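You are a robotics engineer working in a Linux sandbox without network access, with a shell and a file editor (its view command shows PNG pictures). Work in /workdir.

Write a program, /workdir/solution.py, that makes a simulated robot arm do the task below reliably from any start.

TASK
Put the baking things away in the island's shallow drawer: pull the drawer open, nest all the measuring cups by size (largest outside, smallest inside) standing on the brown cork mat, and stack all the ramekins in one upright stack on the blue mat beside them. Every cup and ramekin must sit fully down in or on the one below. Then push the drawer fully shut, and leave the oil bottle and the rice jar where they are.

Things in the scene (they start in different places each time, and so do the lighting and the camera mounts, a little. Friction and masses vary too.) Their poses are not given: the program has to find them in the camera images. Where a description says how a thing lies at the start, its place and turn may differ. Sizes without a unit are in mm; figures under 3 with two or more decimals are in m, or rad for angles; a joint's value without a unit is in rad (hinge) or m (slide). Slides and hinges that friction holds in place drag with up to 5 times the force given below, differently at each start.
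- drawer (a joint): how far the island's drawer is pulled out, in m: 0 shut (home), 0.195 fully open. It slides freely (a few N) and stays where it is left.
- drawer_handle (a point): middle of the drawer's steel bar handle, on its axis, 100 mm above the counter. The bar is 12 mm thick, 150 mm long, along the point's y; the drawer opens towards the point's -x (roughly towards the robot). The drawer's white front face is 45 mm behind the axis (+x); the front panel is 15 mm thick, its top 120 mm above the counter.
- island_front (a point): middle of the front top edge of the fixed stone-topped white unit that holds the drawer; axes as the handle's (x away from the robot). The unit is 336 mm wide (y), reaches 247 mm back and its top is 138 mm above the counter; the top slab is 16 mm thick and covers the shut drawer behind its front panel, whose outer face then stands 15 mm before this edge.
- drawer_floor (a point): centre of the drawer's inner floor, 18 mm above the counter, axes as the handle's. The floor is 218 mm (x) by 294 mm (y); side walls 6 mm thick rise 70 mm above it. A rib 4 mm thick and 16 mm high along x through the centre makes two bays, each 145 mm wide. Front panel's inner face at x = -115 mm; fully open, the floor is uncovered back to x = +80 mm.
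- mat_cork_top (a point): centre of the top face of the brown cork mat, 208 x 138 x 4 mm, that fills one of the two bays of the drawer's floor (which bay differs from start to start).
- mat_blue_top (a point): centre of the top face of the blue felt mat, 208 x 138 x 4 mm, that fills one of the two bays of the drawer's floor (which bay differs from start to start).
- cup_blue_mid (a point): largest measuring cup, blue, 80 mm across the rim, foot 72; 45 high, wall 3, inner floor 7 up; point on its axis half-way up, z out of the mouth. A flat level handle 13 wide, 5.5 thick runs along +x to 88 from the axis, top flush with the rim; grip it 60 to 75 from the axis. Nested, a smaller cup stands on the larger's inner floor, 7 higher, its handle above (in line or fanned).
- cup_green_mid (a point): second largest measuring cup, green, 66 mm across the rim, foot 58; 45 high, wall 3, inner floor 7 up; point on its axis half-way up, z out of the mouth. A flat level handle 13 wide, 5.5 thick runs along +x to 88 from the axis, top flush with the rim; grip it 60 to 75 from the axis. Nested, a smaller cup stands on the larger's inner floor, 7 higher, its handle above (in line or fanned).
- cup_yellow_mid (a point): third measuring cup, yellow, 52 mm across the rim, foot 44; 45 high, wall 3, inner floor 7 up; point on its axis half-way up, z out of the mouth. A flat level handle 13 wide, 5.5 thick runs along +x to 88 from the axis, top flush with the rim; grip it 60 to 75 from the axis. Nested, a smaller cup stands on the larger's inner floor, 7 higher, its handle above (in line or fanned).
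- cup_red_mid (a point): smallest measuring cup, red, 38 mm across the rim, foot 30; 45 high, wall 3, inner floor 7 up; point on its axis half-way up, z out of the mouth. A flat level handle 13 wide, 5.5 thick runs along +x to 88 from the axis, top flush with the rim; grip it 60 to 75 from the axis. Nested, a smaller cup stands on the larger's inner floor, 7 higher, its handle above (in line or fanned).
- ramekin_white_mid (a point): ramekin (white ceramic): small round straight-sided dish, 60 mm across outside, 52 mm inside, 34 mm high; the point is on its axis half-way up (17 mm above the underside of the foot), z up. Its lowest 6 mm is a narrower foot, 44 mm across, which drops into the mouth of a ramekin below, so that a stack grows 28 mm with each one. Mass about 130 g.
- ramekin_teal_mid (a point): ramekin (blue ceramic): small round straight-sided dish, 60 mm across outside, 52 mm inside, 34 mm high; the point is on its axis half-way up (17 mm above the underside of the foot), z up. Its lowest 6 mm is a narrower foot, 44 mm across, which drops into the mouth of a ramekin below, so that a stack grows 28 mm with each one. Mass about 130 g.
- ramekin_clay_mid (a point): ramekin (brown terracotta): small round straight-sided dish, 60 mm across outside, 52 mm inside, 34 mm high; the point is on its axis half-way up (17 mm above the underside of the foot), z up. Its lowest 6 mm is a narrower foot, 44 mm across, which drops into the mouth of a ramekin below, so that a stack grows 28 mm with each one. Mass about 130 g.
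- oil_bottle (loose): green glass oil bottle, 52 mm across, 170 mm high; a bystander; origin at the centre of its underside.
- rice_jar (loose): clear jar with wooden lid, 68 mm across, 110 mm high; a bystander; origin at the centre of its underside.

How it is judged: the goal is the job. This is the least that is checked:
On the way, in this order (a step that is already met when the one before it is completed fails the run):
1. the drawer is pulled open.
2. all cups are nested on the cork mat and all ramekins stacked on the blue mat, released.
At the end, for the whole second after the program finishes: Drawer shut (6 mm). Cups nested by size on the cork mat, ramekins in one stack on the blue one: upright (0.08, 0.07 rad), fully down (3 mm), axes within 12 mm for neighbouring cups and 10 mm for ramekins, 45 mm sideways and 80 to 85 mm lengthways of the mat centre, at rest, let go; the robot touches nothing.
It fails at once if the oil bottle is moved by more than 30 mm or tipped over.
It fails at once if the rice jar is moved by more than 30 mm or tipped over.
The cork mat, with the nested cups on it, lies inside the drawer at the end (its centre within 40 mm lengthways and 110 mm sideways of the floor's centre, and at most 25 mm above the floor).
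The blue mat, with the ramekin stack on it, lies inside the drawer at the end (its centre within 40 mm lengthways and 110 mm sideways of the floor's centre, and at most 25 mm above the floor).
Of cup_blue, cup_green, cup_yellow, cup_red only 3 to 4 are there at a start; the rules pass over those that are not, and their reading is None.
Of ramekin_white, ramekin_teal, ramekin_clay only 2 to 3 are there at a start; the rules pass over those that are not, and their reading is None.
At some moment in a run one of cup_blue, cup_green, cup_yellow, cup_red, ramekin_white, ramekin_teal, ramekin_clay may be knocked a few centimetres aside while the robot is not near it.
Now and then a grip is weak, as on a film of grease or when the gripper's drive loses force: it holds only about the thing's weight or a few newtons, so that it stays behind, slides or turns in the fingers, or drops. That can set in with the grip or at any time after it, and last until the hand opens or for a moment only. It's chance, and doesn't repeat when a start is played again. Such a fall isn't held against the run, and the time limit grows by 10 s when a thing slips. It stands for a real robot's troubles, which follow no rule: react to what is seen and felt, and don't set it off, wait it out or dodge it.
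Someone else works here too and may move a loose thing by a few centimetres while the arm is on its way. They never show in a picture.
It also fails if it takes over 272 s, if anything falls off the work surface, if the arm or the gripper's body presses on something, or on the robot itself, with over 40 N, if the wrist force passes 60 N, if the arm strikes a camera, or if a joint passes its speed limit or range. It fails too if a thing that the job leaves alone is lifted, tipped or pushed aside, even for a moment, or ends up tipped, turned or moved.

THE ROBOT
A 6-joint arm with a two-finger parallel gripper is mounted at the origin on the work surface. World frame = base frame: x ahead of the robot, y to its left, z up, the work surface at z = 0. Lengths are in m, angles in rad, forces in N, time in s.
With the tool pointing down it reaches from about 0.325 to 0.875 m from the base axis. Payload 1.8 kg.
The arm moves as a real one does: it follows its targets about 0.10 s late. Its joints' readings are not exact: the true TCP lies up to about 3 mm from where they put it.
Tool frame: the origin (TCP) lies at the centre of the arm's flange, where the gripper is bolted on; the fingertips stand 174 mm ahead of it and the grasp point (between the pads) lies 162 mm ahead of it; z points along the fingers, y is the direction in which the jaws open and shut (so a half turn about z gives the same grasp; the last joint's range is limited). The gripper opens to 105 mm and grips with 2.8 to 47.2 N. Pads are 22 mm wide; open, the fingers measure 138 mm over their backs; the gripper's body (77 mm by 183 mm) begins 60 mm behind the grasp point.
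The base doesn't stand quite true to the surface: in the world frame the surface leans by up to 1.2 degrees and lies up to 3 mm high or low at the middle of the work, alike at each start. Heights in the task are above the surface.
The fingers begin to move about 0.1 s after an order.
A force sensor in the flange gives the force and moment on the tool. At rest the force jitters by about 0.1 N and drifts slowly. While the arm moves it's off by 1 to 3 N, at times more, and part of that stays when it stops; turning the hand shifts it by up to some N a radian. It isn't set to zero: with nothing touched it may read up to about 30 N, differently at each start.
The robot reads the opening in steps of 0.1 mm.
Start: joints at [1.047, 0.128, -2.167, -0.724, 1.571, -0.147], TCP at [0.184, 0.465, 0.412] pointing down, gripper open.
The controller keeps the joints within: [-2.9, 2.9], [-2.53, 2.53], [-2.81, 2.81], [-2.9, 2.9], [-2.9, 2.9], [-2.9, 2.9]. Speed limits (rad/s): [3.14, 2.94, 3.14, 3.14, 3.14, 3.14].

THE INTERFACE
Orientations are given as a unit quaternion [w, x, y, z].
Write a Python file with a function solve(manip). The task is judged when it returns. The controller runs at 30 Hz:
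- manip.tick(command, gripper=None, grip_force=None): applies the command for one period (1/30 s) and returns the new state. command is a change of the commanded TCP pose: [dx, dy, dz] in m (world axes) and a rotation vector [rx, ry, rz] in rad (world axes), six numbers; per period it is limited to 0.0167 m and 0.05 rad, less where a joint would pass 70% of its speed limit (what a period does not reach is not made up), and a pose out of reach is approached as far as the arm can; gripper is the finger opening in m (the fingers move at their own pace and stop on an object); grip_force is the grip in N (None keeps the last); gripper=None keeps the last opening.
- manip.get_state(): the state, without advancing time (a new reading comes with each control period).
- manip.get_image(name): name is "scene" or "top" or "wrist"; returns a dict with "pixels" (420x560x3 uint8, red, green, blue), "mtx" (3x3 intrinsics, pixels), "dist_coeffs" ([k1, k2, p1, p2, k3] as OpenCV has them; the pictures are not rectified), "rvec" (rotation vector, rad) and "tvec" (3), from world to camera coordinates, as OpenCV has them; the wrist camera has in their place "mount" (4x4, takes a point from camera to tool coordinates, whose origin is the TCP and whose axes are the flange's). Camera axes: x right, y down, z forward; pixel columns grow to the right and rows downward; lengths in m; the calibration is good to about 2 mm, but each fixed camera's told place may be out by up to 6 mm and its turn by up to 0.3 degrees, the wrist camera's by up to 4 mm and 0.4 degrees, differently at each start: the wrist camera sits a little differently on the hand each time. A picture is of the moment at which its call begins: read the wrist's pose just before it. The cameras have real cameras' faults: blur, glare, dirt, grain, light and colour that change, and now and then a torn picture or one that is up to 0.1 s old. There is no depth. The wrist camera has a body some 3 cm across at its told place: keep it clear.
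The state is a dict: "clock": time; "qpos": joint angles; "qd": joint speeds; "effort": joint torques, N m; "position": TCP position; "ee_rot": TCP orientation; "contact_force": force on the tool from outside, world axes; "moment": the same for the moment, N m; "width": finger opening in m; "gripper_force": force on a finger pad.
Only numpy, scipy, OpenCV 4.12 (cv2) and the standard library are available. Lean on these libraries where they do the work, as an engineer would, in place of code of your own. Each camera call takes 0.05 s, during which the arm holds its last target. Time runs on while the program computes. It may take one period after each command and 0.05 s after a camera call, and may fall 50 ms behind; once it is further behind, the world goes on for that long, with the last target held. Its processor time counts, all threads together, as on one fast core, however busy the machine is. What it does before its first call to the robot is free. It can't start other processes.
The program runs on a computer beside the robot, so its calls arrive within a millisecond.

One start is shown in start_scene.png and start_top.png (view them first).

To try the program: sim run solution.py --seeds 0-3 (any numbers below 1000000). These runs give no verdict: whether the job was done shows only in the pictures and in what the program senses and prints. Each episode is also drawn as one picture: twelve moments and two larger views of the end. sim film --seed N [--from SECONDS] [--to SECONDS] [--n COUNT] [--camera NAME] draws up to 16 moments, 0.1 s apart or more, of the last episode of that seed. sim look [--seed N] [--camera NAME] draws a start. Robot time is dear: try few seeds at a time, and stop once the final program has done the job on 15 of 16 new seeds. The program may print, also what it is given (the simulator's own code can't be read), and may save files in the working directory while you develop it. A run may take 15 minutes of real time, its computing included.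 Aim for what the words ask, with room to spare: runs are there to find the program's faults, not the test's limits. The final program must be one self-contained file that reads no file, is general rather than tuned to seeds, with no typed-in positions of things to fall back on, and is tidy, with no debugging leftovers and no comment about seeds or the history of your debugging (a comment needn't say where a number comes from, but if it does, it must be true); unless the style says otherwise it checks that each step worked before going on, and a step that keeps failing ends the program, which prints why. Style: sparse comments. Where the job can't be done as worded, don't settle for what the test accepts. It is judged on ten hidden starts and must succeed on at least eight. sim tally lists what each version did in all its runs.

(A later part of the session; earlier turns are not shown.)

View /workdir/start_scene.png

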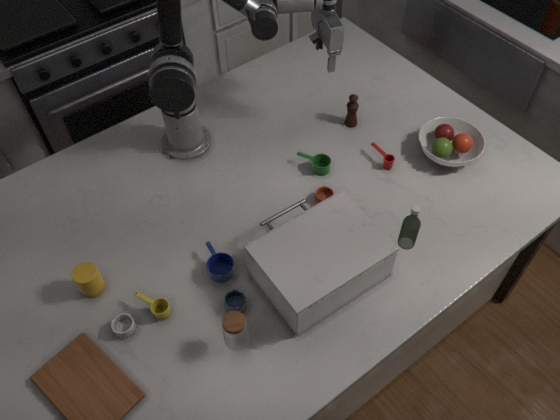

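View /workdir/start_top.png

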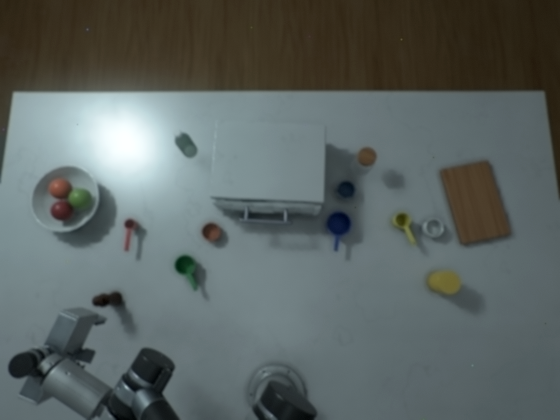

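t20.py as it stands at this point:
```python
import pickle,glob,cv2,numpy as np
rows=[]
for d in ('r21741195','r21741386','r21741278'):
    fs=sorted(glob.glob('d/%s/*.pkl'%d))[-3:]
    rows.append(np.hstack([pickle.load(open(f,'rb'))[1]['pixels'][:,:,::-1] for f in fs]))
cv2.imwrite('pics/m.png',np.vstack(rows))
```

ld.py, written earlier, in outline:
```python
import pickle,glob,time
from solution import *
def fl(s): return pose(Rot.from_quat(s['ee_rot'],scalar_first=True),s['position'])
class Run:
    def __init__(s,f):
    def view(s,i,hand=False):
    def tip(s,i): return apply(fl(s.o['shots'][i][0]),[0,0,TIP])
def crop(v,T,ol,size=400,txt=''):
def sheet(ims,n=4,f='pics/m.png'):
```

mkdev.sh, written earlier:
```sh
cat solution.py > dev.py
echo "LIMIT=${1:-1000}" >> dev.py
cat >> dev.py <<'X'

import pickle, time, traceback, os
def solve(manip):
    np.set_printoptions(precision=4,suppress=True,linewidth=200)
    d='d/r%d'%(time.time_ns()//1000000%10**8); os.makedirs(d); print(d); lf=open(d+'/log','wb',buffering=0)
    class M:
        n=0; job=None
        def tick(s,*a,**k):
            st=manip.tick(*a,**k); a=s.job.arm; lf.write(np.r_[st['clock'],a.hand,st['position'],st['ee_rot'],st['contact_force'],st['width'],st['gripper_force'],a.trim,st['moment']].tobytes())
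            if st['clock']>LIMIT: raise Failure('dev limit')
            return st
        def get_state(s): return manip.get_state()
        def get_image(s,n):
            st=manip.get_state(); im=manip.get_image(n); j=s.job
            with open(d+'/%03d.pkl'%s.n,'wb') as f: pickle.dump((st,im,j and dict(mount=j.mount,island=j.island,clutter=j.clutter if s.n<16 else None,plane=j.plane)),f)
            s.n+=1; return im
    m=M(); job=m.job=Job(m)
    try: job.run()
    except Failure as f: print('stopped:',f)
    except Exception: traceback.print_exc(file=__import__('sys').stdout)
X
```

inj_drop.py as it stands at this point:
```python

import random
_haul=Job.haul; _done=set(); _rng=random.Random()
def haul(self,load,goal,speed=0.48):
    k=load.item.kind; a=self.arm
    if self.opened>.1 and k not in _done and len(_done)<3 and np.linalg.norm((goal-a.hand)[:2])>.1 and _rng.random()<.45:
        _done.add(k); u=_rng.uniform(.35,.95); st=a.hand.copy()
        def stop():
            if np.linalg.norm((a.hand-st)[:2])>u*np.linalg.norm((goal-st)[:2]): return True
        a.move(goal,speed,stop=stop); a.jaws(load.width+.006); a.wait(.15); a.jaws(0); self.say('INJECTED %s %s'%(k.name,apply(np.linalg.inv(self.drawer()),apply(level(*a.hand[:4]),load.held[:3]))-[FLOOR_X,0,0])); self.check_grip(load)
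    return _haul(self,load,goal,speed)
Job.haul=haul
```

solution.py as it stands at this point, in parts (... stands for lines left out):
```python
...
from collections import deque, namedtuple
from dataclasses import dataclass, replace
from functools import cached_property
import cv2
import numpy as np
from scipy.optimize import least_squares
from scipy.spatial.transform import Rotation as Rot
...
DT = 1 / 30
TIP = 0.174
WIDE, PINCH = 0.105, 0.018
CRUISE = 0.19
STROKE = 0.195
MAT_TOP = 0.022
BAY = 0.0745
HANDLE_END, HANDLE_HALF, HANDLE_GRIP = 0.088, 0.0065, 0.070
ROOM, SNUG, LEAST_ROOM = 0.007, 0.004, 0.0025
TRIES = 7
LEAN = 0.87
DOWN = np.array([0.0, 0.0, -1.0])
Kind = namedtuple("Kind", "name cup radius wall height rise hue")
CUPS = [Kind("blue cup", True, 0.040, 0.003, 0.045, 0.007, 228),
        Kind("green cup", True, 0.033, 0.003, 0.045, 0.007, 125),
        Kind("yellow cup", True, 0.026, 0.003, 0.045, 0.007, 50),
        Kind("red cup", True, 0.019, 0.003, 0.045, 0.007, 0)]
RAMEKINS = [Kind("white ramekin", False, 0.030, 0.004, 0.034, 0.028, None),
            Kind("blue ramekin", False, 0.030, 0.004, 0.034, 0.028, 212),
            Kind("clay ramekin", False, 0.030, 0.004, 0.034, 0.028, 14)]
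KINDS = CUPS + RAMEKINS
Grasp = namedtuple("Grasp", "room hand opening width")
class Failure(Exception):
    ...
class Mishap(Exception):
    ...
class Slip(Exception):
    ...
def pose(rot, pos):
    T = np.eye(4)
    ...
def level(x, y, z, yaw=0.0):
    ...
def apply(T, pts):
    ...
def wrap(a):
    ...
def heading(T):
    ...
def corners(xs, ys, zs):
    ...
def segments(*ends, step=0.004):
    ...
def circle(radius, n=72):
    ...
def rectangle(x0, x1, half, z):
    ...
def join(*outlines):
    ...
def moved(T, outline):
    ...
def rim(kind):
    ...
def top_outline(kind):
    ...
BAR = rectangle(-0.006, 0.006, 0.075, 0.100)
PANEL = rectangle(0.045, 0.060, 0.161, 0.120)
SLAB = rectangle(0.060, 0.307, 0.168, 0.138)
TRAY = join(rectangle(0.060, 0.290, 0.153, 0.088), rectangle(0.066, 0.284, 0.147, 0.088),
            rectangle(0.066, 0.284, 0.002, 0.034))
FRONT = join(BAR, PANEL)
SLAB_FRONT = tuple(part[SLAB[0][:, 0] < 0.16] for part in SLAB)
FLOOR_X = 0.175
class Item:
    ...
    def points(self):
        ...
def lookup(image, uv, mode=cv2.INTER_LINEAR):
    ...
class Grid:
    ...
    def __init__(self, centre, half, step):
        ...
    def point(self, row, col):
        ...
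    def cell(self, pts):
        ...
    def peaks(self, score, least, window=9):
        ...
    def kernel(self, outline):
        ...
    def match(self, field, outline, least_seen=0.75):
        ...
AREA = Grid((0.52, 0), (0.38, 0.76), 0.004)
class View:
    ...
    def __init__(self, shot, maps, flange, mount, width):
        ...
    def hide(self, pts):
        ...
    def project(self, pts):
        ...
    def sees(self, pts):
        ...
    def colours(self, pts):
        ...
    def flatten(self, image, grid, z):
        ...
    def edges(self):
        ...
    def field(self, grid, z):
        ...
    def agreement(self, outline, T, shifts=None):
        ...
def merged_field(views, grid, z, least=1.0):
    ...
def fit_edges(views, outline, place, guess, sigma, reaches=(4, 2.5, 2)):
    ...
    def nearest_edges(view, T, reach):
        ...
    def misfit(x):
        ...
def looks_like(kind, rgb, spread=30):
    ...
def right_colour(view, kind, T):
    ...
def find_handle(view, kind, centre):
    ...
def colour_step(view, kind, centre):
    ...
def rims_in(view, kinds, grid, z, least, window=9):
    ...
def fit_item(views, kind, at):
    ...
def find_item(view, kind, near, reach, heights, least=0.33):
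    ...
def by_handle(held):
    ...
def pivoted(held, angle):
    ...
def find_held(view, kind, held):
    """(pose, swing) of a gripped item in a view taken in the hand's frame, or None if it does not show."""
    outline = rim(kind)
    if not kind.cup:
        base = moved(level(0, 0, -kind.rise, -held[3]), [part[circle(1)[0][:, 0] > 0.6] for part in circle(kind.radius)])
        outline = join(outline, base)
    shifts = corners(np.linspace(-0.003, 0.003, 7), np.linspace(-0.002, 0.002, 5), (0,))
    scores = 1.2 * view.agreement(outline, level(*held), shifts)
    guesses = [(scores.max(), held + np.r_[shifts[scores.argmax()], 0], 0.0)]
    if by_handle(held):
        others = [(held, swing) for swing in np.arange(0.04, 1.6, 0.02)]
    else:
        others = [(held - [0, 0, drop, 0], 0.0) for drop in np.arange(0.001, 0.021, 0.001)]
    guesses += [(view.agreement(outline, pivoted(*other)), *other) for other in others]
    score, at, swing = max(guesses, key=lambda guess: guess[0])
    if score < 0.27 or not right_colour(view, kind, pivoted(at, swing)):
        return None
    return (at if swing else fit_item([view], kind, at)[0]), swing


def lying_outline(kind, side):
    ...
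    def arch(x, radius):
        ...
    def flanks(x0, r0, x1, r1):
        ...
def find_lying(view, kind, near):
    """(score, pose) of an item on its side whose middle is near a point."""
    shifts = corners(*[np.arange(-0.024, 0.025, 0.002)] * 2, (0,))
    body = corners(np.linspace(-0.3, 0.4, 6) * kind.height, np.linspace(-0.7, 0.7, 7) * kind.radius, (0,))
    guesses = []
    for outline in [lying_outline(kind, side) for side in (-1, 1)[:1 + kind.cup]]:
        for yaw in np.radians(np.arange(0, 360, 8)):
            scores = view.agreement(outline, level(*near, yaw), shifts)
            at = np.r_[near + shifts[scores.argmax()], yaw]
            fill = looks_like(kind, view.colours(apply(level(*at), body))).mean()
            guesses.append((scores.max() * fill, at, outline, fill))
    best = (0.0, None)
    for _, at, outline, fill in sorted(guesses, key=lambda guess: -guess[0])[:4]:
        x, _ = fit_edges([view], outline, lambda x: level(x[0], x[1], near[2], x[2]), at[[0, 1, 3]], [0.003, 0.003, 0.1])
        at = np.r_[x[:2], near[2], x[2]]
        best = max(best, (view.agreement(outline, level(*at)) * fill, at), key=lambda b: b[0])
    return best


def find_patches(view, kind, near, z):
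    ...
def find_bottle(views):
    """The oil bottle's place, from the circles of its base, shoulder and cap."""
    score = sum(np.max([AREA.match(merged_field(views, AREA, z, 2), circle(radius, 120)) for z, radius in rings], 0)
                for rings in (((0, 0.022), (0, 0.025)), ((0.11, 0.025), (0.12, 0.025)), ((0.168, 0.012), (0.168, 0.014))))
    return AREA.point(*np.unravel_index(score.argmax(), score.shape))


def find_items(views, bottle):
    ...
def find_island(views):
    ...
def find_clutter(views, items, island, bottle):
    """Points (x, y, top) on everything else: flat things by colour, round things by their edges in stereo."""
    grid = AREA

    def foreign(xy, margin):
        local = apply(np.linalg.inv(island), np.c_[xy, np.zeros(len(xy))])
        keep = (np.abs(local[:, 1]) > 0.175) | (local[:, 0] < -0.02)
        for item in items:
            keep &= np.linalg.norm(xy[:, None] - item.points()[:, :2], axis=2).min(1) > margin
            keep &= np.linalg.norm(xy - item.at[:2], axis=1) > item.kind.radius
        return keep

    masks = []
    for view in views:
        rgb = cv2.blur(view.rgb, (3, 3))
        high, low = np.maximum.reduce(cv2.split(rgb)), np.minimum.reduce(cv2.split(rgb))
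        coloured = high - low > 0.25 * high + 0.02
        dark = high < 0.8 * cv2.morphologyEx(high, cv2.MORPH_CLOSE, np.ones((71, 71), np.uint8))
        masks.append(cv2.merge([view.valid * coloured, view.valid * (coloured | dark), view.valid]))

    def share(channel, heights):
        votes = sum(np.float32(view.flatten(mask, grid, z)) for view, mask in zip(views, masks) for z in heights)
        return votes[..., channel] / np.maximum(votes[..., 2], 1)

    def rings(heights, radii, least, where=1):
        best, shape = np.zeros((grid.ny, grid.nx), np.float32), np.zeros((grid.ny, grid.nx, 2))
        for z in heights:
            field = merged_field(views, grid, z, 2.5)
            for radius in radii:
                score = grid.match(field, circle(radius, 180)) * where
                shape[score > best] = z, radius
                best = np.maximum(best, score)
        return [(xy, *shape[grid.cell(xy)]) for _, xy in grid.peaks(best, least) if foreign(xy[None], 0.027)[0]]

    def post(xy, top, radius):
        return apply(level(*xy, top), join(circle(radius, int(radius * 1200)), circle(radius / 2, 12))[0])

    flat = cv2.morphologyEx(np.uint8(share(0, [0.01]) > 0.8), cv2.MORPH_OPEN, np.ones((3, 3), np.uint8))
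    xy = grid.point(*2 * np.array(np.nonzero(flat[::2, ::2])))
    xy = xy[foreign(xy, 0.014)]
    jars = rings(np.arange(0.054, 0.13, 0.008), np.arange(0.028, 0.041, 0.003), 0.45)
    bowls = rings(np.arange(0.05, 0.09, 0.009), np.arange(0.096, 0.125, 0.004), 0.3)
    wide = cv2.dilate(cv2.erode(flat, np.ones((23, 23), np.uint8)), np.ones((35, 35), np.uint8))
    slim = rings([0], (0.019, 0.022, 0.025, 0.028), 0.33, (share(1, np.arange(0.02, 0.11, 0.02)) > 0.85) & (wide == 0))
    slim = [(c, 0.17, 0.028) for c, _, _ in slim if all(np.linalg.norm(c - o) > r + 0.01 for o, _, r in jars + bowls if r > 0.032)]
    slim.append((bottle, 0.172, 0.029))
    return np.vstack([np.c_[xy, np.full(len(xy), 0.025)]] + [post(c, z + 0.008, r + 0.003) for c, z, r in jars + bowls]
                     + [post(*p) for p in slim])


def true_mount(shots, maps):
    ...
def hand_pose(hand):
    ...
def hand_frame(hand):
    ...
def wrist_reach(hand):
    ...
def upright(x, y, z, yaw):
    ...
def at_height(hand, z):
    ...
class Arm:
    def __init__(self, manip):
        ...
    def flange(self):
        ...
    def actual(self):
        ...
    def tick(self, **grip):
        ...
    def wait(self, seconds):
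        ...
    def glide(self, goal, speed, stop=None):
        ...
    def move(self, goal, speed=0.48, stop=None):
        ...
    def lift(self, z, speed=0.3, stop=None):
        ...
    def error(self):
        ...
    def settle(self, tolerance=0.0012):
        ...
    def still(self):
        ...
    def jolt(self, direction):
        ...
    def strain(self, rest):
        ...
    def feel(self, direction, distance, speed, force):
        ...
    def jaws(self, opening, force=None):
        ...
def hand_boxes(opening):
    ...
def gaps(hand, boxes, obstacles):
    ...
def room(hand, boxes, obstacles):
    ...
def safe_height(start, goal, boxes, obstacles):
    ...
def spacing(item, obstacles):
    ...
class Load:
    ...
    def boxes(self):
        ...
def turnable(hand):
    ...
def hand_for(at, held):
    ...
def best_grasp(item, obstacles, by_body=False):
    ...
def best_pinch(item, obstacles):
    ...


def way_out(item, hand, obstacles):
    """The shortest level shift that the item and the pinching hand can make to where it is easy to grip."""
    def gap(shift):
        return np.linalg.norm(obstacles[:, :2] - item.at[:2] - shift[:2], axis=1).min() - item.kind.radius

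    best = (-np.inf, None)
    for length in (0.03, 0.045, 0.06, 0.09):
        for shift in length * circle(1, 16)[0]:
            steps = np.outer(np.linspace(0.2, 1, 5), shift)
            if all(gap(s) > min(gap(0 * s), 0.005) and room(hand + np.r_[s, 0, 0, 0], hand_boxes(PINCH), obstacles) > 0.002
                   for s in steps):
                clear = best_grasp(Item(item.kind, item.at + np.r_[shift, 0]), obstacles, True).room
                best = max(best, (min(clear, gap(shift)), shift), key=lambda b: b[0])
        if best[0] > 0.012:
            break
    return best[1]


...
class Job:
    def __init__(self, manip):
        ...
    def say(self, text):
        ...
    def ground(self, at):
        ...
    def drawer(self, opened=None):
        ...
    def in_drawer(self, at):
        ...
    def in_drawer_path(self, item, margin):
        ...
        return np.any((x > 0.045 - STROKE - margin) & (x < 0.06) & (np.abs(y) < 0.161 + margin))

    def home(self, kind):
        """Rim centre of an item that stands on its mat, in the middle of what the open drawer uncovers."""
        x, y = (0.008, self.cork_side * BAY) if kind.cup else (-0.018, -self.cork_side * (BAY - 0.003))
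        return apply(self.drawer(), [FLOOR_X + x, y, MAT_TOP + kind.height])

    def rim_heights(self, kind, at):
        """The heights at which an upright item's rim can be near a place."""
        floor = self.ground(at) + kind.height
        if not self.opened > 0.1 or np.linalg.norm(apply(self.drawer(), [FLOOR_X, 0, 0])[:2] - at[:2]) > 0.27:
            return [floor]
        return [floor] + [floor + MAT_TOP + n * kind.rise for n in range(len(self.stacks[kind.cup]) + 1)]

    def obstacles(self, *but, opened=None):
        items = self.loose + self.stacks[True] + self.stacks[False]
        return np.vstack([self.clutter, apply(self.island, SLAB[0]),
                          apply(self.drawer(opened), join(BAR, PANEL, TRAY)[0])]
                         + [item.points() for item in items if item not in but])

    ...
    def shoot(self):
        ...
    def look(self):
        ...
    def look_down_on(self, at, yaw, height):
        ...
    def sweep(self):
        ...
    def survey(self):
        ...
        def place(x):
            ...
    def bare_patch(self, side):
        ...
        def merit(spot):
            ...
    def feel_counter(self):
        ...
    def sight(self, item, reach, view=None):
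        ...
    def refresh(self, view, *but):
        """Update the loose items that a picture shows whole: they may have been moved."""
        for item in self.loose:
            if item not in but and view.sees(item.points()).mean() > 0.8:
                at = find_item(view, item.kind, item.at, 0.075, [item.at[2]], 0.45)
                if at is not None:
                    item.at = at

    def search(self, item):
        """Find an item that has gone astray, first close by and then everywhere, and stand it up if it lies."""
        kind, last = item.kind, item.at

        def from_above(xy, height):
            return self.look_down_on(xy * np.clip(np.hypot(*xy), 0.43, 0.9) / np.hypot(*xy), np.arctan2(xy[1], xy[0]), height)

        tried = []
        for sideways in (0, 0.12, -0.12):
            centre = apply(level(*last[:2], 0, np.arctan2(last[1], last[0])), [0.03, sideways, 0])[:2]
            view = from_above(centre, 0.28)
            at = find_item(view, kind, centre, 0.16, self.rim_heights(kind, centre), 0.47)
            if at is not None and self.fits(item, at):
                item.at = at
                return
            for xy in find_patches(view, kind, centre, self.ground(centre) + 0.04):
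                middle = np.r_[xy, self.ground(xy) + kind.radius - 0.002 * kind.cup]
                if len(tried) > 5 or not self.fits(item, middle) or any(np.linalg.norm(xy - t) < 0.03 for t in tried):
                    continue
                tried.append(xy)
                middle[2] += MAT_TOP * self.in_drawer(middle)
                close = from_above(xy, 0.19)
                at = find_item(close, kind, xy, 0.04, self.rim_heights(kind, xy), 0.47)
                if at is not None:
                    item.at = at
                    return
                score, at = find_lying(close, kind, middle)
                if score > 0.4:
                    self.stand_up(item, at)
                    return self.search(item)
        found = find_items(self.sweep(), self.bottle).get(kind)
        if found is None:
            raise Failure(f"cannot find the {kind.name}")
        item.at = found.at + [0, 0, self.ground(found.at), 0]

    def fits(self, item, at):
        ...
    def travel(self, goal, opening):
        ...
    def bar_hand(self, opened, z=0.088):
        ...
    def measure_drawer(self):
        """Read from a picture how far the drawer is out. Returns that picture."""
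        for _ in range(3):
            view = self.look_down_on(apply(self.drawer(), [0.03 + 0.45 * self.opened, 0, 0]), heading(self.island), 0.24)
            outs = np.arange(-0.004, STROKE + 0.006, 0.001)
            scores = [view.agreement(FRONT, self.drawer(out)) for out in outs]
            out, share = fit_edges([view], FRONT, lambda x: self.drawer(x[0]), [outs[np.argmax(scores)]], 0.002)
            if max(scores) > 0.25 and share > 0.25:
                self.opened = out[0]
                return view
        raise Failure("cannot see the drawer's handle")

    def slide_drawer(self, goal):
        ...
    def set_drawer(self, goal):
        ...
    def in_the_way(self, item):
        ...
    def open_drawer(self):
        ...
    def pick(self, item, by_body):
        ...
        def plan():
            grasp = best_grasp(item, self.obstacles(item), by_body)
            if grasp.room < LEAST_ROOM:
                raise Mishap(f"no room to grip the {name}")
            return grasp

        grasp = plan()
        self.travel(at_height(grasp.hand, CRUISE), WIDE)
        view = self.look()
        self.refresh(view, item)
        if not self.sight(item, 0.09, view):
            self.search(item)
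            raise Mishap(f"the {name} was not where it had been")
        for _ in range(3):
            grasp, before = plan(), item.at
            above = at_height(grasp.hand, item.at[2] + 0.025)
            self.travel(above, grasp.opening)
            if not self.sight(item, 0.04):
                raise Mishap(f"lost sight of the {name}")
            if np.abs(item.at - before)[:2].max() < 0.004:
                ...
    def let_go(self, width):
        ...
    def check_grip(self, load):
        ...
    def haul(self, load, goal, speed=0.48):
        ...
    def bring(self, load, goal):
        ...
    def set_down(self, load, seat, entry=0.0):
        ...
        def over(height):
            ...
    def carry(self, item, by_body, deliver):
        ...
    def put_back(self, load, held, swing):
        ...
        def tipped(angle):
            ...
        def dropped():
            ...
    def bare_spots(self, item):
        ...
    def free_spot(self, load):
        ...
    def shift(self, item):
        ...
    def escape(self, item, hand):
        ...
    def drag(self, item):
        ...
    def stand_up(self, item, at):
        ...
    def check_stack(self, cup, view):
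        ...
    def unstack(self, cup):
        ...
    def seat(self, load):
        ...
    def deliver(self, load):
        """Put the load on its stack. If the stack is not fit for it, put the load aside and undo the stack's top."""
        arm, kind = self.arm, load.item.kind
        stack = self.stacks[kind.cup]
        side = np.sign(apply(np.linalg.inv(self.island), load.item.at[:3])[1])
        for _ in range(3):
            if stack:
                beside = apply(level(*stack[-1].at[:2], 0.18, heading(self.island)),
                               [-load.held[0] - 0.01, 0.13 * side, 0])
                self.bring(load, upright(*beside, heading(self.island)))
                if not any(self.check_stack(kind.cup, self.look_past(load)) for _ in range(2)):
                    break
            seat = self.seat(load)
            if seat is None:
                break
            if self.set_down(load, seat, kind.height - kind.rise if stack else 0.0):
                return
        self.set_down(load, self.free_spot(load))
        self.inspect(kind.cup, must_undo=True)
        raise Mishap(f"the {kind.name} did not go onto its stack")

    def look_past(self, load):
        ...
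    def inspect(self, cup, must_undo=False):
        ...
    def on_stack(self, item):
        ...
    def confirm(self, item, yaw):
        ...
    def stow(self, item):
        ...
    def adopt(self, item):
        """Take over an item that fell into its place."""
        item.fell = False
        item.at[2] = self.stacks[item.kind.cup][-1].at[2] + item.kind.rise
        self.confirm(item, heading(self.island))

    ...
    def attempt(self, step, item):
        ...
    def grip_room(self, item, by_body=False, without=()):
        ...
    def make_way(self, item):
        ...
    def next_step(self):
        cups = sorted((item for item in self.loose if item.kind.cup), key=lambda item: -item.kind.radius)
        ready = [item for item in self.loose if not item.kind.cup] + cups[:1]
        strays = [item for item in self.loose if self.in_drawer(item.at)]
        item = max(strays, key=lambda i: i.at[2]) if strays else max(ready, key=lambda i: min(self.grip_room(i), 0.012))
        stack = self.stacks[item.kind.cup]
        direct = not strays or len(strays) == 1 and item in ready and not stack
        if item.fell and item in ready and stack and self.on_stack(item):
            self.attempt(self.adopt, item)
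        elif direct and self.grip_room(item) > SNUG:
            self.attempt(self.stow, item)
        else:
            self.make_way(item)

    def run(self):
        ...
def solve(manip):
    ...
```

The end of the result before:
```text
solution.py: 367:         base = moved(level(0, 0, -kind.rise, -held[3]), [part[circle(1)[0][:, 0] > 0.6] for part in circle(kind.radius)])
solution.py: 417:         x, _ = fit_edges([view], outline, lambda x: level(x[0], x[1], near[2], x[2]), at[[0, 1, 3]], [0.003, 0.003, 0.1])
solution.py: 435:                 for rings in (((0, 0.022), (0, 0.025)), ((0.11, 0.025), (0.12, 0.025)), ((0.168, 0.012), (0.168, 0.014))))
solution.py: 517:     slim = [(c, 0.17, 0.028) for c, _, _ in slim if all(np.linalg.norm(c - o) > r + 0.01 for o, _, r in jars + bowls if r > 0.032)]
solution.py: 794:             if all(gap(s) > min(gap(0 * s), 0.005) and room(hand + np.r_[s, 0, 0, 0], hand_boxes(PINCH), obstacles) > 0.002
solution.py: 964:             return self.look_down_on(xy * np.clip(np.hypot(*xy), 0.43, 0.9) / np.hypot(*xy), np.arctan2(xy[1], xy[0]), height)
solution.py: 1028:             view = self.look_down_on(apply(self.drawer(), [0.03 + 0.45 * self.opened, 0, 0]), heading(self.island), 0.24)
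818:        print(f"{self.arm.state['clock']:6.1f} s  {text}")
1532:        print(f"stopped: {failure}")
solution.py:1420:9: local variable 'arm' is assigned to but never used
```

```bash
cd /workdir && cat > e.py <<'X'
exec(open('ed.py').read())
rep("if item.fell and item in ready and stack and self.on_stack(item):","if item.fell and item in cups[:1] and stack and self.on_stack(item):")
rep('"""Take over an item that fell into its place."""','"""Accept a cup that fell into its place in the nest."""')
rep('''        base = moved(level(0, 0, -kind.rise, -held[3]), [part[circle(1)[0][:, 0] > 0.6] for part in circle(kind.radius)])
        outline = join(outline, base)
''','''        arc = [part[circle(1)[0][:, 0] > 0.6] for part in circle(kind.radius)]
        outline = join(outline, moved(level(0, 0, -kind.rise, -held[3]), arc))
''')
rep('''        x, _ = fit_edges([view], outline, lambda x: level(x[0], x[1], near[2], x[2]), at[[0, 1, 3]], [0.003, 0.003, 0.1])''',
'''        x, _ = fit_edges([view], outline, lambda x: level(x[0], x[1], near[2], x[2]), at[[0, 1, 3]],
                         [0.003, 0.003, 0.1])''')
between('''    score = sum(np.max([AREA.match(merged''','''    return AREA.point(*np.unravel''','''    parts = ((0, 0.022), (0, 0.025)), ((0.11, 0.025), (0.12, 0.025)), ((0.168, 0.012), (0.168, 0.014))
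    score = sum(np.max([AREA.match(merged_field(views, AREA, z, 2), circle(radius, 120)) for z, radius in rings], 0)
                for rings in parts)
''')
rep('''    slim = [(c, 0.17, 0.028) for c, _, _ in slim if all(np.linalg.norm(c - o) > r + 0.01 for o, _, r in jars + bowls if r > 0.032)]''',
'''    slim = [(c, 0.17, 0.028) for c, _, _ in slim
            if all(np.linalg.norm(c - o) > r + 0.01 for o, _, r in jars + bowls if r > 0.032)]''')
between('''    best = (-np.inf, None)
    for length in''','''                clear = best_grasp(Item(item.kind, item.at + np''','''    def passable(shift):
        return (gap(shift) > min(gap(0 * shift), 0.005)
                and room(hand + np.r_[shift, 0, 0, 0], hand_boxes(PINCH), obstacles) > 0.002)

    best = (-np.inf, None)
    for length in (0.03, 0.045, 0.06, 0.09):
        for shift in length * circle(1, 16)[0]:
            if all(passable(share * shift) for share in np.linspace(0.2, 1, 5)):
''')
rep('''            return self.look_down_on(xy * np.clip(np.hypot(*xy), 0.43, 0.9) / np.hypot(*xy), np.arctan2(xy[1], xy[0]), height)''',
'''            distance = np.hypot(*xy)
            return self.look_down_on(xy * np.clip(distance, 0.43, 0.9) / distance, np.arctan2(xy[1], xy[0]), height)''')
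rep('''            view = self.look_down_on(apply(self.drawer(), [0.03 + 0.45 * self.opened, 0, 0]), heading(self.island), 0.24)''',
'''            middle = apply(self.drawer(), [0.03 + 0.45 * self.opened, 0, 0])
            view = self.look_down_on(middle, heading(self.island), 0.24)''')
rep('''        arm, kind = self.arm, load.item.kind
        stack = self.stacks[kind.cup]
        side''','''        kind = load.item.kind
        stack = self.stacks[kind.cup]
        side''')
save()
X
python3 e.py; awk 'length>120{print FILENAME": "FNR": "$0}' solution.py; python3 -m pyflakes solution.py; sh mkdev.sh; sed -e 's/_rng.uniform(.35,.95)/_rng.uniform(.5,.97)/' inj_drop.py > i2.py; cat dev.py i2.py > dev1.py; sim run dev1.py --seeds 7,9,11,12 2>&1 | cut -c1-200
```

```text
seed 7: ran (176.02 s, 3.88 s of it while the program computed)
  peaks (forces smoothed over 0.04 s; joint_speed as a share of its limit): {'wrist_N': 35.64, 'joint_speed': 0.54}; upsets: ['cup_red knocked at 30.2 s']
  printed:
    d/r22453635
      16.4 s  found red cup, clay ramekin, blue cup, green cup, blue ramekin
      42.0 s  moved the clay ramekin out of the way
      56.2 s  the drawer is 194.0 mm out
      64.9 s  INJECTED clay ramekin [-0.0248  0.0989  0.1361]
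      67.0 s  the clay ramekin slipped
      76.3 s  the clay ramekin is put away
      86.0 s  INJECTED blue ramekin [-0.0302 -0.2007  0.1993]
      88.2 s  the blue ramekin slipped
     102.5 s  the blue ramekin is put away
     115.6 s  the blue cup is put away
     123.3 s  INJECTED green cup [-0.0035 -0.2102  0.1895]
     124.8 s  the green cup slipped
     132.8 s  moved the green cup out of the way
     145.9 s  the green cup is put away
     159.3 s  the red cup is put away
     174.7 s  the drawer is -1.0 mm out
     174.7 s  done
seed 9: ran (147.81 s, 5.04 s of it while the program computed)
  peaks (forces smoothed over 0.04 s; joint_speed as a share of its limit): {'wrist_N': 36.31, 'joint_speed': 0.6}; upsets: ['cup_blue was moved 22 mm at 31.5 s', 'ramekin_clay knocked at 39.2 s']
  printed:
    d/r22453660
      16.4 s  found red cup, clay ramekin, blue cup, yellow cup, white ramekin, green cup, blue ramekin
      41.7 s  moved the white ramekin out of the way
      56.1 s  the drawer is 194.7 mm out
      69.2 s  the clay ramekin is put away
      78.9 s  INJECTED white ramekin [-0.0398  0.1195  0.2003]
      81.0 s  the white ramekin slipped
      96.5 s  took the white ramekin clear
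     108.7 s  the white ramekin is put away
     121.1 s  the blue ramekin is put away
     133.8 s  the blue cup is put away
     143.2 s  INJECTED green cup [0.0071 0.1055 0.1572]
    stopped: cannot stand the green cup up
seed 11: ran (114.82 s, 3.57 s of it while the program computed)
  peaks (forces smoothed over 0.04 s; joint_speed as a share of its limit): {'wrist_N': 37.66, 'joint_speed': 0.5}; upsets: ['ramekin_white knocked at 24.3 s']
  printed:
    d/r22453633
      16.4 s  found blue cup, red cup, yellow cup, clay ramekin, white ramekin, green cup
      48.4 s  the drawer is 193.1 mm out
      57.5 s  INJECTED clay ramekin [-0.0132 -0.0841  0.1365]
      59.4 s  the clay ramekin slipped
      68.2 s  the clay ramekin is put away
      76.0 s  INJECTED white ramekin [-0.0384 -0.2554  0.1995]
      78.1 s  the white ramekin slipped
      84.9 s  missed the white ramekin
      90.6 s  missed the white ramekin
      96.2 s  missed the white ramekin
     102.1 s  missed the white ramekin
     108.0 s  missed the white ramekin
     113.5 s  missed the white ramekin
    stopped: the white ramekin has gone wrong 7 times
seed 12: ran (171.2 s, 4.5 s of it while the program computed)
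  peaks (forces smoothed over 0.04 s; joint_speed as a share of its limit): {'wrist_N': 37.57, 'joint_speed': 0.6}; upsets: ['cup_yellow knocked at 15.1 s']
  printed:
    d/r22453639
      16.4 s  found red cup, white ramekin, green cup, blue cup, clay ramekin, yellow cup, blue ramekin
      44.7 s  moved the yellow cup out of the way
      54.8 s  moved the clay ramekin out of the way
      69.2 s  the drawer is 192.3 mm out
      83.2 s  the white ramekin is put away
      98.1 s  the clay ramekin is put away
     111.5 s  the blue ramekin is put away
     122.7 s  the blue cup slipped
     135.0 s  the blue cup is put away
     148.5 s  the green cup is put away
     157.2 s  INJECTED yellow cup [-0.0161  0.2082  0.1907]
     159.0 s  the yellow cup slipped
     161.8 s  lost sight of the yellow cup
     163.4 s  no room to grip the yellow cup
     165.8 s  lost sight of the yellow cup
     167.4 s  no room to grip the yellow cup
     169.8 s  lost sight of the yellow cup
    stopped: the yellow cup has gone wrong 7 times
seed 7 drawn, picture: /workdir/pics/film_54_7.png
seed 9 drawn, picture: /workdir/pics/film_54_9.png
seed 11 drawn, picture: /workdir/pics/film_54_11.png
seed 12 drawn, picture: /workdir/pics/film_54_12.png
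4 run
```

```bash
cd /workdir && cat > t20.py <<'X'
import pickle,glob,cv2,numpy as np,sys
rows=[]
for a in sys.argv[1:]:
    d,*ix=a.split(':'); fs=sorted(glob.glob('d/%s/*.pkl'%d))
    rows.append(np.hstack([pickle.load(open(fs[int(i)],'rb'))[1]['pixels'][:,:,::-1] for i in ix]))
cv2.imwrite('pics/m.png',np.vstack(rows))
X
python3 t20.py r22453660:-3:-2:-1 r22453633:-13:-12:-1 r22453639:-7:-4:-1; python3 - <<'X'
from ld import *
r=Run('d/r22453633'); trace(r,82,85,5)
X
```

View /workdir/pics/m.png

```text
82.02 [ 512.4 -197.4   81.8] err [ 0.6 -0.7  2.5] F [0. 0. 0.] w 78.0 0.0 trim [0. 0. 0.]
82.18 [ 512.4 -197.4   81.8] err [ 0.4 -0.6  2.1] F [ 0.  -0.1  0.5] w 78.0 0.0 trim [0. 0. 0.]
82.35 [ 512.4 -197.4   78.7] err [-0.2 -0.2  3. ] F [0.1 0.4 0.4] w 78.0 0.0 trim [0. 0. 0.]
82.52 [ 512.4 -197.4   70. ] err [-0.4 -0.2  6. ] F [ 0.4 -0.2  0.4] w 78.0 0.0 trim [0. 0. 0.]
82.68 [ 512.4 -197.4   57.5] err [ 0.5 -0.8  8.1] F [0.7 0.  1.1] w 78.0 0.0 trim [0. 0. 0.]
82.85 [ 512.4 -197.4   45.5] err [ 0.3 -0.7  6.7] F [ 0.2 -0.   0.8] w 78.0 0.0 trim [0. 0. 0.]
83.02 [ 512.4 -197.4   37.9] err [-0.3 -0.4  3.4] F [ 0.5 -0.5  0.2] w 78.0 0.0 trim [0. 0. 0.]
83.18 [ 512.4 -197.4   35.9] err [-0.5 -0.2  0.7] F [ 0.6 -0.2  0. ] w 78.0 0.0 trim [0. 0. 0.]
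83.35 [ 512.4 -197.4   35.8] err [-0.3 -0.4  0.7] F [ 0.7 -0.   0.2] w 78.0 0.0 trim [0. 0. 0.]
83.52 [ 512.4 -197.4   35.8] err [-0.3 -0.4  0.7] F [ 0.8 -0.1  0.2] w 71.5 0.0 trim [0. 0. 0.]
83.68 [ 512.4 -197.4   35.8] err [-0.3 -0.4  0.7] F [ 0.6 -0.2  0.3] w 41.7 0.0 trim [0. 0. 0.]
83.85 [ 512.4 -197.4   35.8] err [-0.3 -0.4  0.7] F [0.8 0.  0.1] w 9.9 0.0 trim [0. 0. 0.]
84.02 [ 512.4 -197.4   35.8] err [-0.3 -0.4  0.7] F [ 0.6 -0.2 -0. ] w 0.4 0.0 trim [0. 0. 0.]
84.18 [ 512.4 -197.4   35.8] err [-0.3 -0.4  0.7] F [ 0.7 -0.2  0.3] w 18.2 0.0 trim [0. 0. 0.]
84.35 [ 512.4 -197.4   35.8] err [-0.3 -0.4  0.7] F [1.  0.1 0.3] w 49.4 0.0 trim [0. 0. 0.]
84.52 [ 512.4 -197.4   35.8] err [-0.3 -0.4  0.7] F [ 0.9 -0.2  0.2] w 69.0 0.0 trim [0. 0. 0.]
84.68 [ 512.4 -197.4   50.4] err [ -0.   -0.3 -12.8] F [1.2 0.  0.2] w 70.0 0.0 trim [0. 0. 0.]
84.85 [ 512.4 -197.4   70.6] err [  0.6  -0.7 -11.4] F [0.4 0.  0.1] w 70.0 0.0 trim [0. 0. 0.]
```

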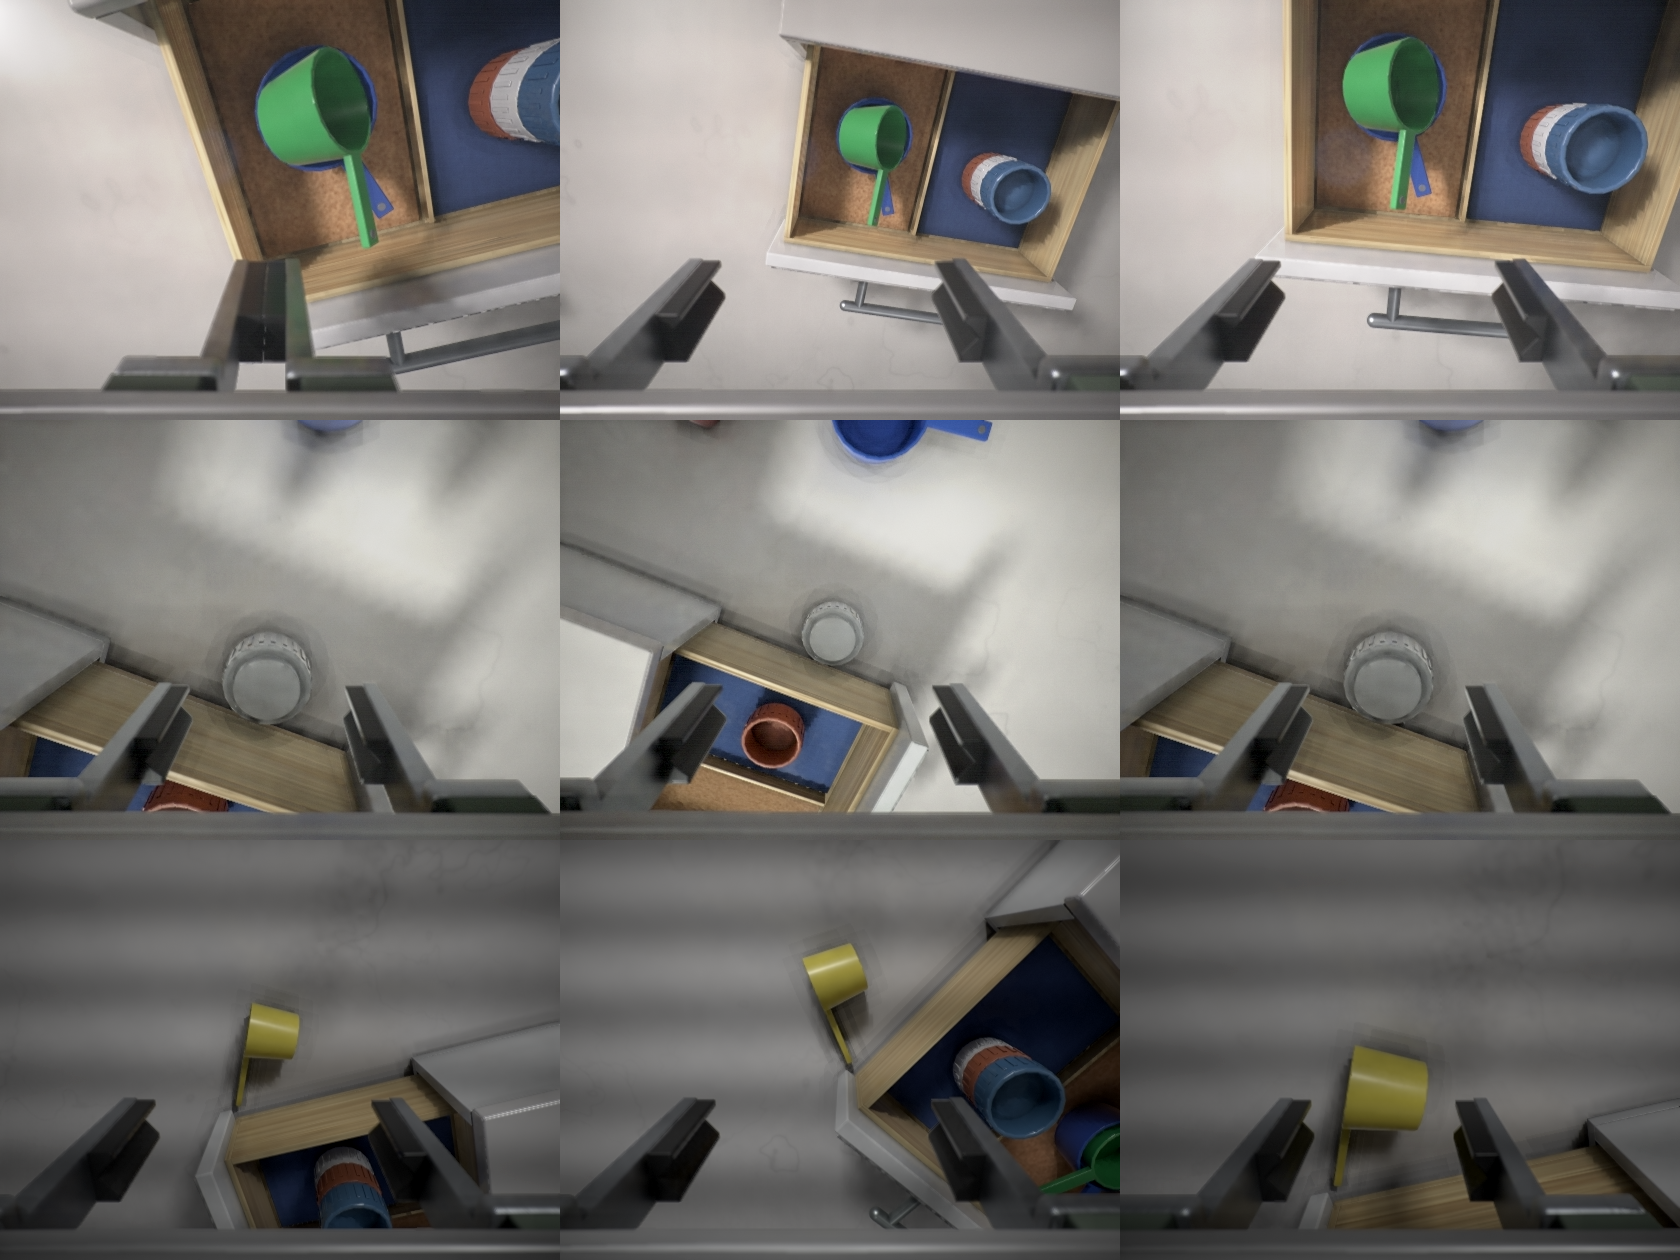

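```bash
cd /workdir && python3 - <<'X'
from ld import *
np.set_printoptions(precision=3)
r=Run('d/r22453639'); n=len(r.o['shots']); k=CUPS[2]; pl=r.o['plane']
for i in range(n-12,n):
    v=r.view(i); c=v.camera[:2,3]; g=pl@[*c,1]
    at=find_item(v,k,c,0.16,[g+.045]+[g+.067+.007*j for j in range(3)],0.47)
    print(i,round(r.o['shots'][i][0]['clock'],1),r.tip(i),at, None if at is None else (v.agreement(rim(k),level(*at)),v.agreement(top_outline(k),level(*at)),colour_step(v,k,at[:3]), find_lying(v,k,np.r_[at[:2],g+.024])))
# true positives for comparison
for d,k in (('d/r22453635',CUPS[1]),('d/r22453635',RAMEKINS[1]),('d/r22453635',RAMEKINS[2]),('d/r22453660',RAMEKINS[0]),('d/r22453639',CUPS[2]),('d/r22453639',CUPS[3])):
    r=Run(d); pl=r.o['plane']
    for i in range(12,len(r.o['shots'])):
        if abs(r.tip(i)[2]-.28)>.05: continue
        v=r.view(i); c=v.camera[:2,3]; g=pl@[*c,1]
        at=find_item(v,k,c,0.16,[g+k.height,g+k.height+.022],0.47)
        if at is not None: print(k.name,i,at,v.agreement(rim(k),level(*at)),find_lying(v,k,np.r_[at[:2],g+k.radius])[0])
X
```

```text
80 159.0 [0.496 0.148 0.28 ] [0.516 0.178 0.045 3.586] (np.float64(0.49694499655373203), np.float64(0.4455896015516811), np.float64(0.1111111111111111), (np.float64(0.7579459289205848), array([0.526, 0.187, 0.024, 2.362])))
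81 160.4 [0.518 0.177 0.193] [0.528 0.19  0.045 3.539] (np.float64(0.4897616480137263), np.float64(0.458862940654514), np.float64(0.47222222222222227), (np.float64(0.7718419791382444), array([0.525, 0.187, 0.024, 2.363])))
82 161.6 [0.526 0.191 0.07 ] None None
83 161.8 [0.528 0.191 0.071] None None
84 163.4 [0.474 0.163 0.191] None None
85 164.7 [0.526 0.186 0.189] [0.529 0.191 0.045 3.632] (np.float64(0.4880707158175234), np.float64(0.4623084361812627), np.float64(0.3472222222222222), (np.float64(0.7780674418921909), array([0.525, 0.187, 0.024, 2.362])))
86 165.6 [0.531 0.193 0.072] None None
87 165.8 [0.53  0.192 0.071] None None
88 167.4 [0.473 0.167 0.193] None None
89 168.7 [0.526 0.186 0.189] None None
90 169.7 [0.53  0.192 0.071] None None
91 169.8 [0.529 0.191 0.07 ] None None
green cup 62 [ 0.557 -0.201  0.046  3.156] 0.806039781384835 0.4891115040086622
blue ramekin 40 [ 0.617 -0.19   0.035  0.   ] 0.7848017391473346 0.3589906865371486
blue ramekin 62 [ 0.607 -0.051  0.057  0.   ] 0.6377127672058915 0.5165301373414541
clay ramekin 27 [0.577 0.116 0.057 0.   ] 0.9414544654162257 0.4591413444031101
white ramekin 20 [0.464 0.215 0.035 0.   ] 0.3716789697601451 0.38960057223064837
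white ramekin 21 [0.347 0.201 0.034 0.   ] 0.5249835673161914 0.43680704790598923
white ramekin 34 [0.497 0.146 0.056 0.   ] 0.8443571583145436 0.42878933935663816
white ramekin 37 [0.495 0.33  0.034 0.   ] 0.8850386275506437 0.41407668773494183
white ramekin 70 [ 0.538 -0.021  0.056  0.   ] 0.2506789867175474 0.08149158887190881
yellow cup 80 [0.516 0.178 0.045 3.586] 0.49694499655373203 0.7579626546554289
```

```bash
cd /workdir && cat > e.py <<'X'
exec(open('ed.py').read())
between('''    def rim_heights(self''','''    def obstacles(self''','''    def rim_heights(self, kind, at):
        """The heights at which an upright item's rim can be: on the counter, and in the drawer."""
        floor = self.ground(at) + kind.height
        levels = range(len(self.stacks[kind.cup]) + 1) if self.opened > 0.1 else ()
        return [floor], [floor + MAT_TOP + n * kind.rise for n in levels]

''')
between('''    def search(self, item):''','''        found = find_items(self.sweep()''','''    def find_standing(self, view, kind, near, reach):
        """(score, pose) of an upright item near a place, at a height that is possible where it shows."""
        at = find_item(view, kind, near, reach, sum(self.rim_heights(kind, near), []), 0.47)
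        if at is not None:
            at = find_item(view, kind, at, 0.03, self.rim_heights(kind, at)[int(self.in_drawer(at))], 0.47)
        return (0.0, None) if at is None else (view.agreement(rim(kind), level(*at)), at)

    def search(self, item):
        """Find an item that has gone astray, first close by and then everywhere, and stand it up if it lies."""
        kind, last = item.kind, item.at

        def from_above(xy, height):
            distance = np.hypot(*xy)
            return self.look_down_on(xy * np.clip(distance, 0.43, 0.9) / distance, np.arctan2(xy[1], xy[0]), height)

        tried = []
        for sideways in (0, 0.12, -0.12):
            centre = apply(level(*last[:2], 0, np.arctan2(last[1], last[0])), [0.03, sideways, 0])[:2]
            view = from_above(centre, 0.28)
            score, at = self.find_standing(view, kind, centre, 0.16)
            if score > 0.65 and self.fits(item, at):
                item.at = at
                return
            patches = find_patches(view, kind, centre, self.ground(centre) + 0.04)
            for xy in patches if at is None else [at[:2]] + patches:
                middle = np.r_[xy, self.ground(xy) + kind.radius - 0.002 * kind.cup]
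                if len(tried) > 5 or not self.fits(item, middle) or any(np.linalg.norm(xy - t) < 0.03 for t in tried):
                    continue
                tried.append(xy)
                middle[2] += MAT_TOP * self.in_drawer(middle)
                close = from_above(xy, 0.19)
                stands, standing = self.find_standing(close, kind, xy, 0.04)
                lies, lying = find_lying(close, kind, middle)
                if stands > max(lies - 0.08, 0.3):
                    item.at = standing
                    return
                if lies > 0.4:
                    self.stand_up(item, lying)
                    return self.search(item)
''')
rep('''            if not self.sight(item, 0.04):
                raise Mishap(f"lost sight of the {name}")''','''            if not self.sight(item, 0.04):
                self.search(item)
                raise Mishap(f"lost sight of the {name}")''')
save()
X
python3 e.py; python3 -m pyflakes solution.py; sed -n '/^def find_item(/,/^def by_handle/p' solution.py | head -5; sh mkdev.sh;  cat dev.py inj_drop.py > dev1.py; sim run dev1.py --seeds 4,5,12,13 2>&1 | cut -c1-200
```

```text
def find_item(view, kind, near, reach, heights, least=0.33):
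    """Pose of an upright item whose rim is at one of the heights, or None."""
    grid = Grid(near, reach + kind.radius, 0.001)
    rims = [(score + kind.cup * colour_step(view, kind, centre), centre)
            for z in heights for score, _, centre in rims_in(view, [kind], grid, z, least, 3)]
seed 4: ran (178.24 s, 4.09 s of it while the program computed)
  peaks (forces smoothed over 0.04 s; joint_speed as a share of its limit): {'wrist_N': 30.2, 'joint_speed': 0.54}
  printed:
    d/r23043589
      16.4 s  found red cup, blue cup, green cup, yellow cup, blue ramekin, white ramekin
      50.1 s  the drawer is 194.1 mm out
      59.0 s  INJECTED blue ramekin [-0.0461 -0.0563  0.1364]
      60.9 s  the blue ramekin slipped
      69.8 s  took the blue ramekin clear
      86.0 s  took the blue ramekin clear
      98.5 s  the blue ramekin is put away
     111.6 s  the white ramekin is put away
     123.1 s  the blue cup is put away
     135.5 s  the green cup is put away
     143.8 s  INJECTED yellow cup [ 0.0067 -0.1041  0.1572]
     145.8 s  the yellow cup slipped
     147.0 s  the yellow cup is put away
     161.2 s  the red cup is put away
     176.9 s  the drawer is -1.0 mm out
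     176.9 s  done
seed 5: ran (100.6 s, 4.18 s of it while the program computed)
  peaks (forces smoothed over 0.04 s; joint_speed as a share of its limit): {'wrist_N': 29.38, 'joint_speed': 0.48}; upsets: ['ramekin_clay knocked at 56.1 s']
  printed:
    d/r23043726
      16.4 s  found red cup, blue cup, white ramekin, clay ramekin, green cup, yellow cup
      48.6 s  the drawer is 191.6 mm out
      62.1 s  the white ramekin is put away
      71.7 s  INJECTED clay ramekin [ 0.037  -0.248   0.1994]
      73.9 s  the clay ramekin slipped
      87.7 s  the clay ramekin is put away
      95.9 s  INJECTED blue cup [0.0049 0.141  0.1473]
    stopped: cannot stand the blue cup up
seed 12: ran (114.62 s, 5.14 s of it while the program computed)
  peaks (forces smoothed over 0.04 s; joint_speed as a share of its limit): {'wrist_N': 37.47, 'joint_speed': 0.53}; upsets: ['cup_yellow knocked at 15.1 s']
  printed:
    d/r23043686
      16.4 s  found red cup, white ramekin, green cup, blue cup, clay ramekin, yellow cup, blue ramekin
      44.6 s  moved the yellow cup out of the way
      54.7 s  moved the clay ramekin out of the way
      69.1 s  the drawer is 191.9 mm out
      78.6 s  INJECTED white ramekin [-0.004   0.0215  0.1867]
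      80.4 s  the white ramekin slipped
      89.8 s  the white ramekin is put away
     101.0 s  INJECTED clay ramekin [-0.0229  0.0108  0.1491]
    stopped: cannot stand the clay ramekin up
seed 13: ran (147.66 s, 4.14 s of it while the program computed)
  peaks (forces smoothed over 0.04 s; joint_speed as a share of its limit): {'wrist_N': 33.1, 'joint_speed': 0.59}; upsets: ['cup_blue was moved 32 mm at 32.0 s', 'cup_blue knocked at 48.4 s']
  printed:
    d/r23043893
      16.4 s  found red cup, clay ramekin, white ramekin, green cup, blue cup, blue ramekin, yellow cup
      49.2 s  the drawer is 194.7 mm out
      60.9 s  the clay ramekin is put away
      75.3 s  the white ramekin is put away
      84.1 s  INJECTED blue ramekin [-0.0049 -0.1824  0.1996]
      86.3 s  the blue ramekin slipped
      98.4 s  the blue ramekin is put away
     105.4 s  the blue cup slipped
     113.7 s  INJECTED blue cup [ 0.0073 -0.0405  0.1704]
     115.3 s  the blue cup slipped
     124.2 s  the blue cup is put away
     132.7 s  INJECTED green cup [ 0.0056 -0.1238  0.1634]
     134.6 s  the green cup slipped
     136.8 s  no room to grip the green cup
     138.4 s  there is room at the green cup after all
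     140.8 s  no room to grip the green cup
     142.3 s  there is room at the green cup after all
     144.7 s  no room to grip the green cup
     146.3 s  there is room at the green cup after all
    stopped: the green cup has gone wrong 7 times
seed 4 drawn, picture: /workdir/pics/film_58_4.png
seed 5 drawn, picture: /workdir/pics/film_58_5.png
seed 12 drawn, picture: /workdir/pics/film_58_12.png
seed 13 drawn, picture: /workdir/pics/film_58_13.png
4 run
```

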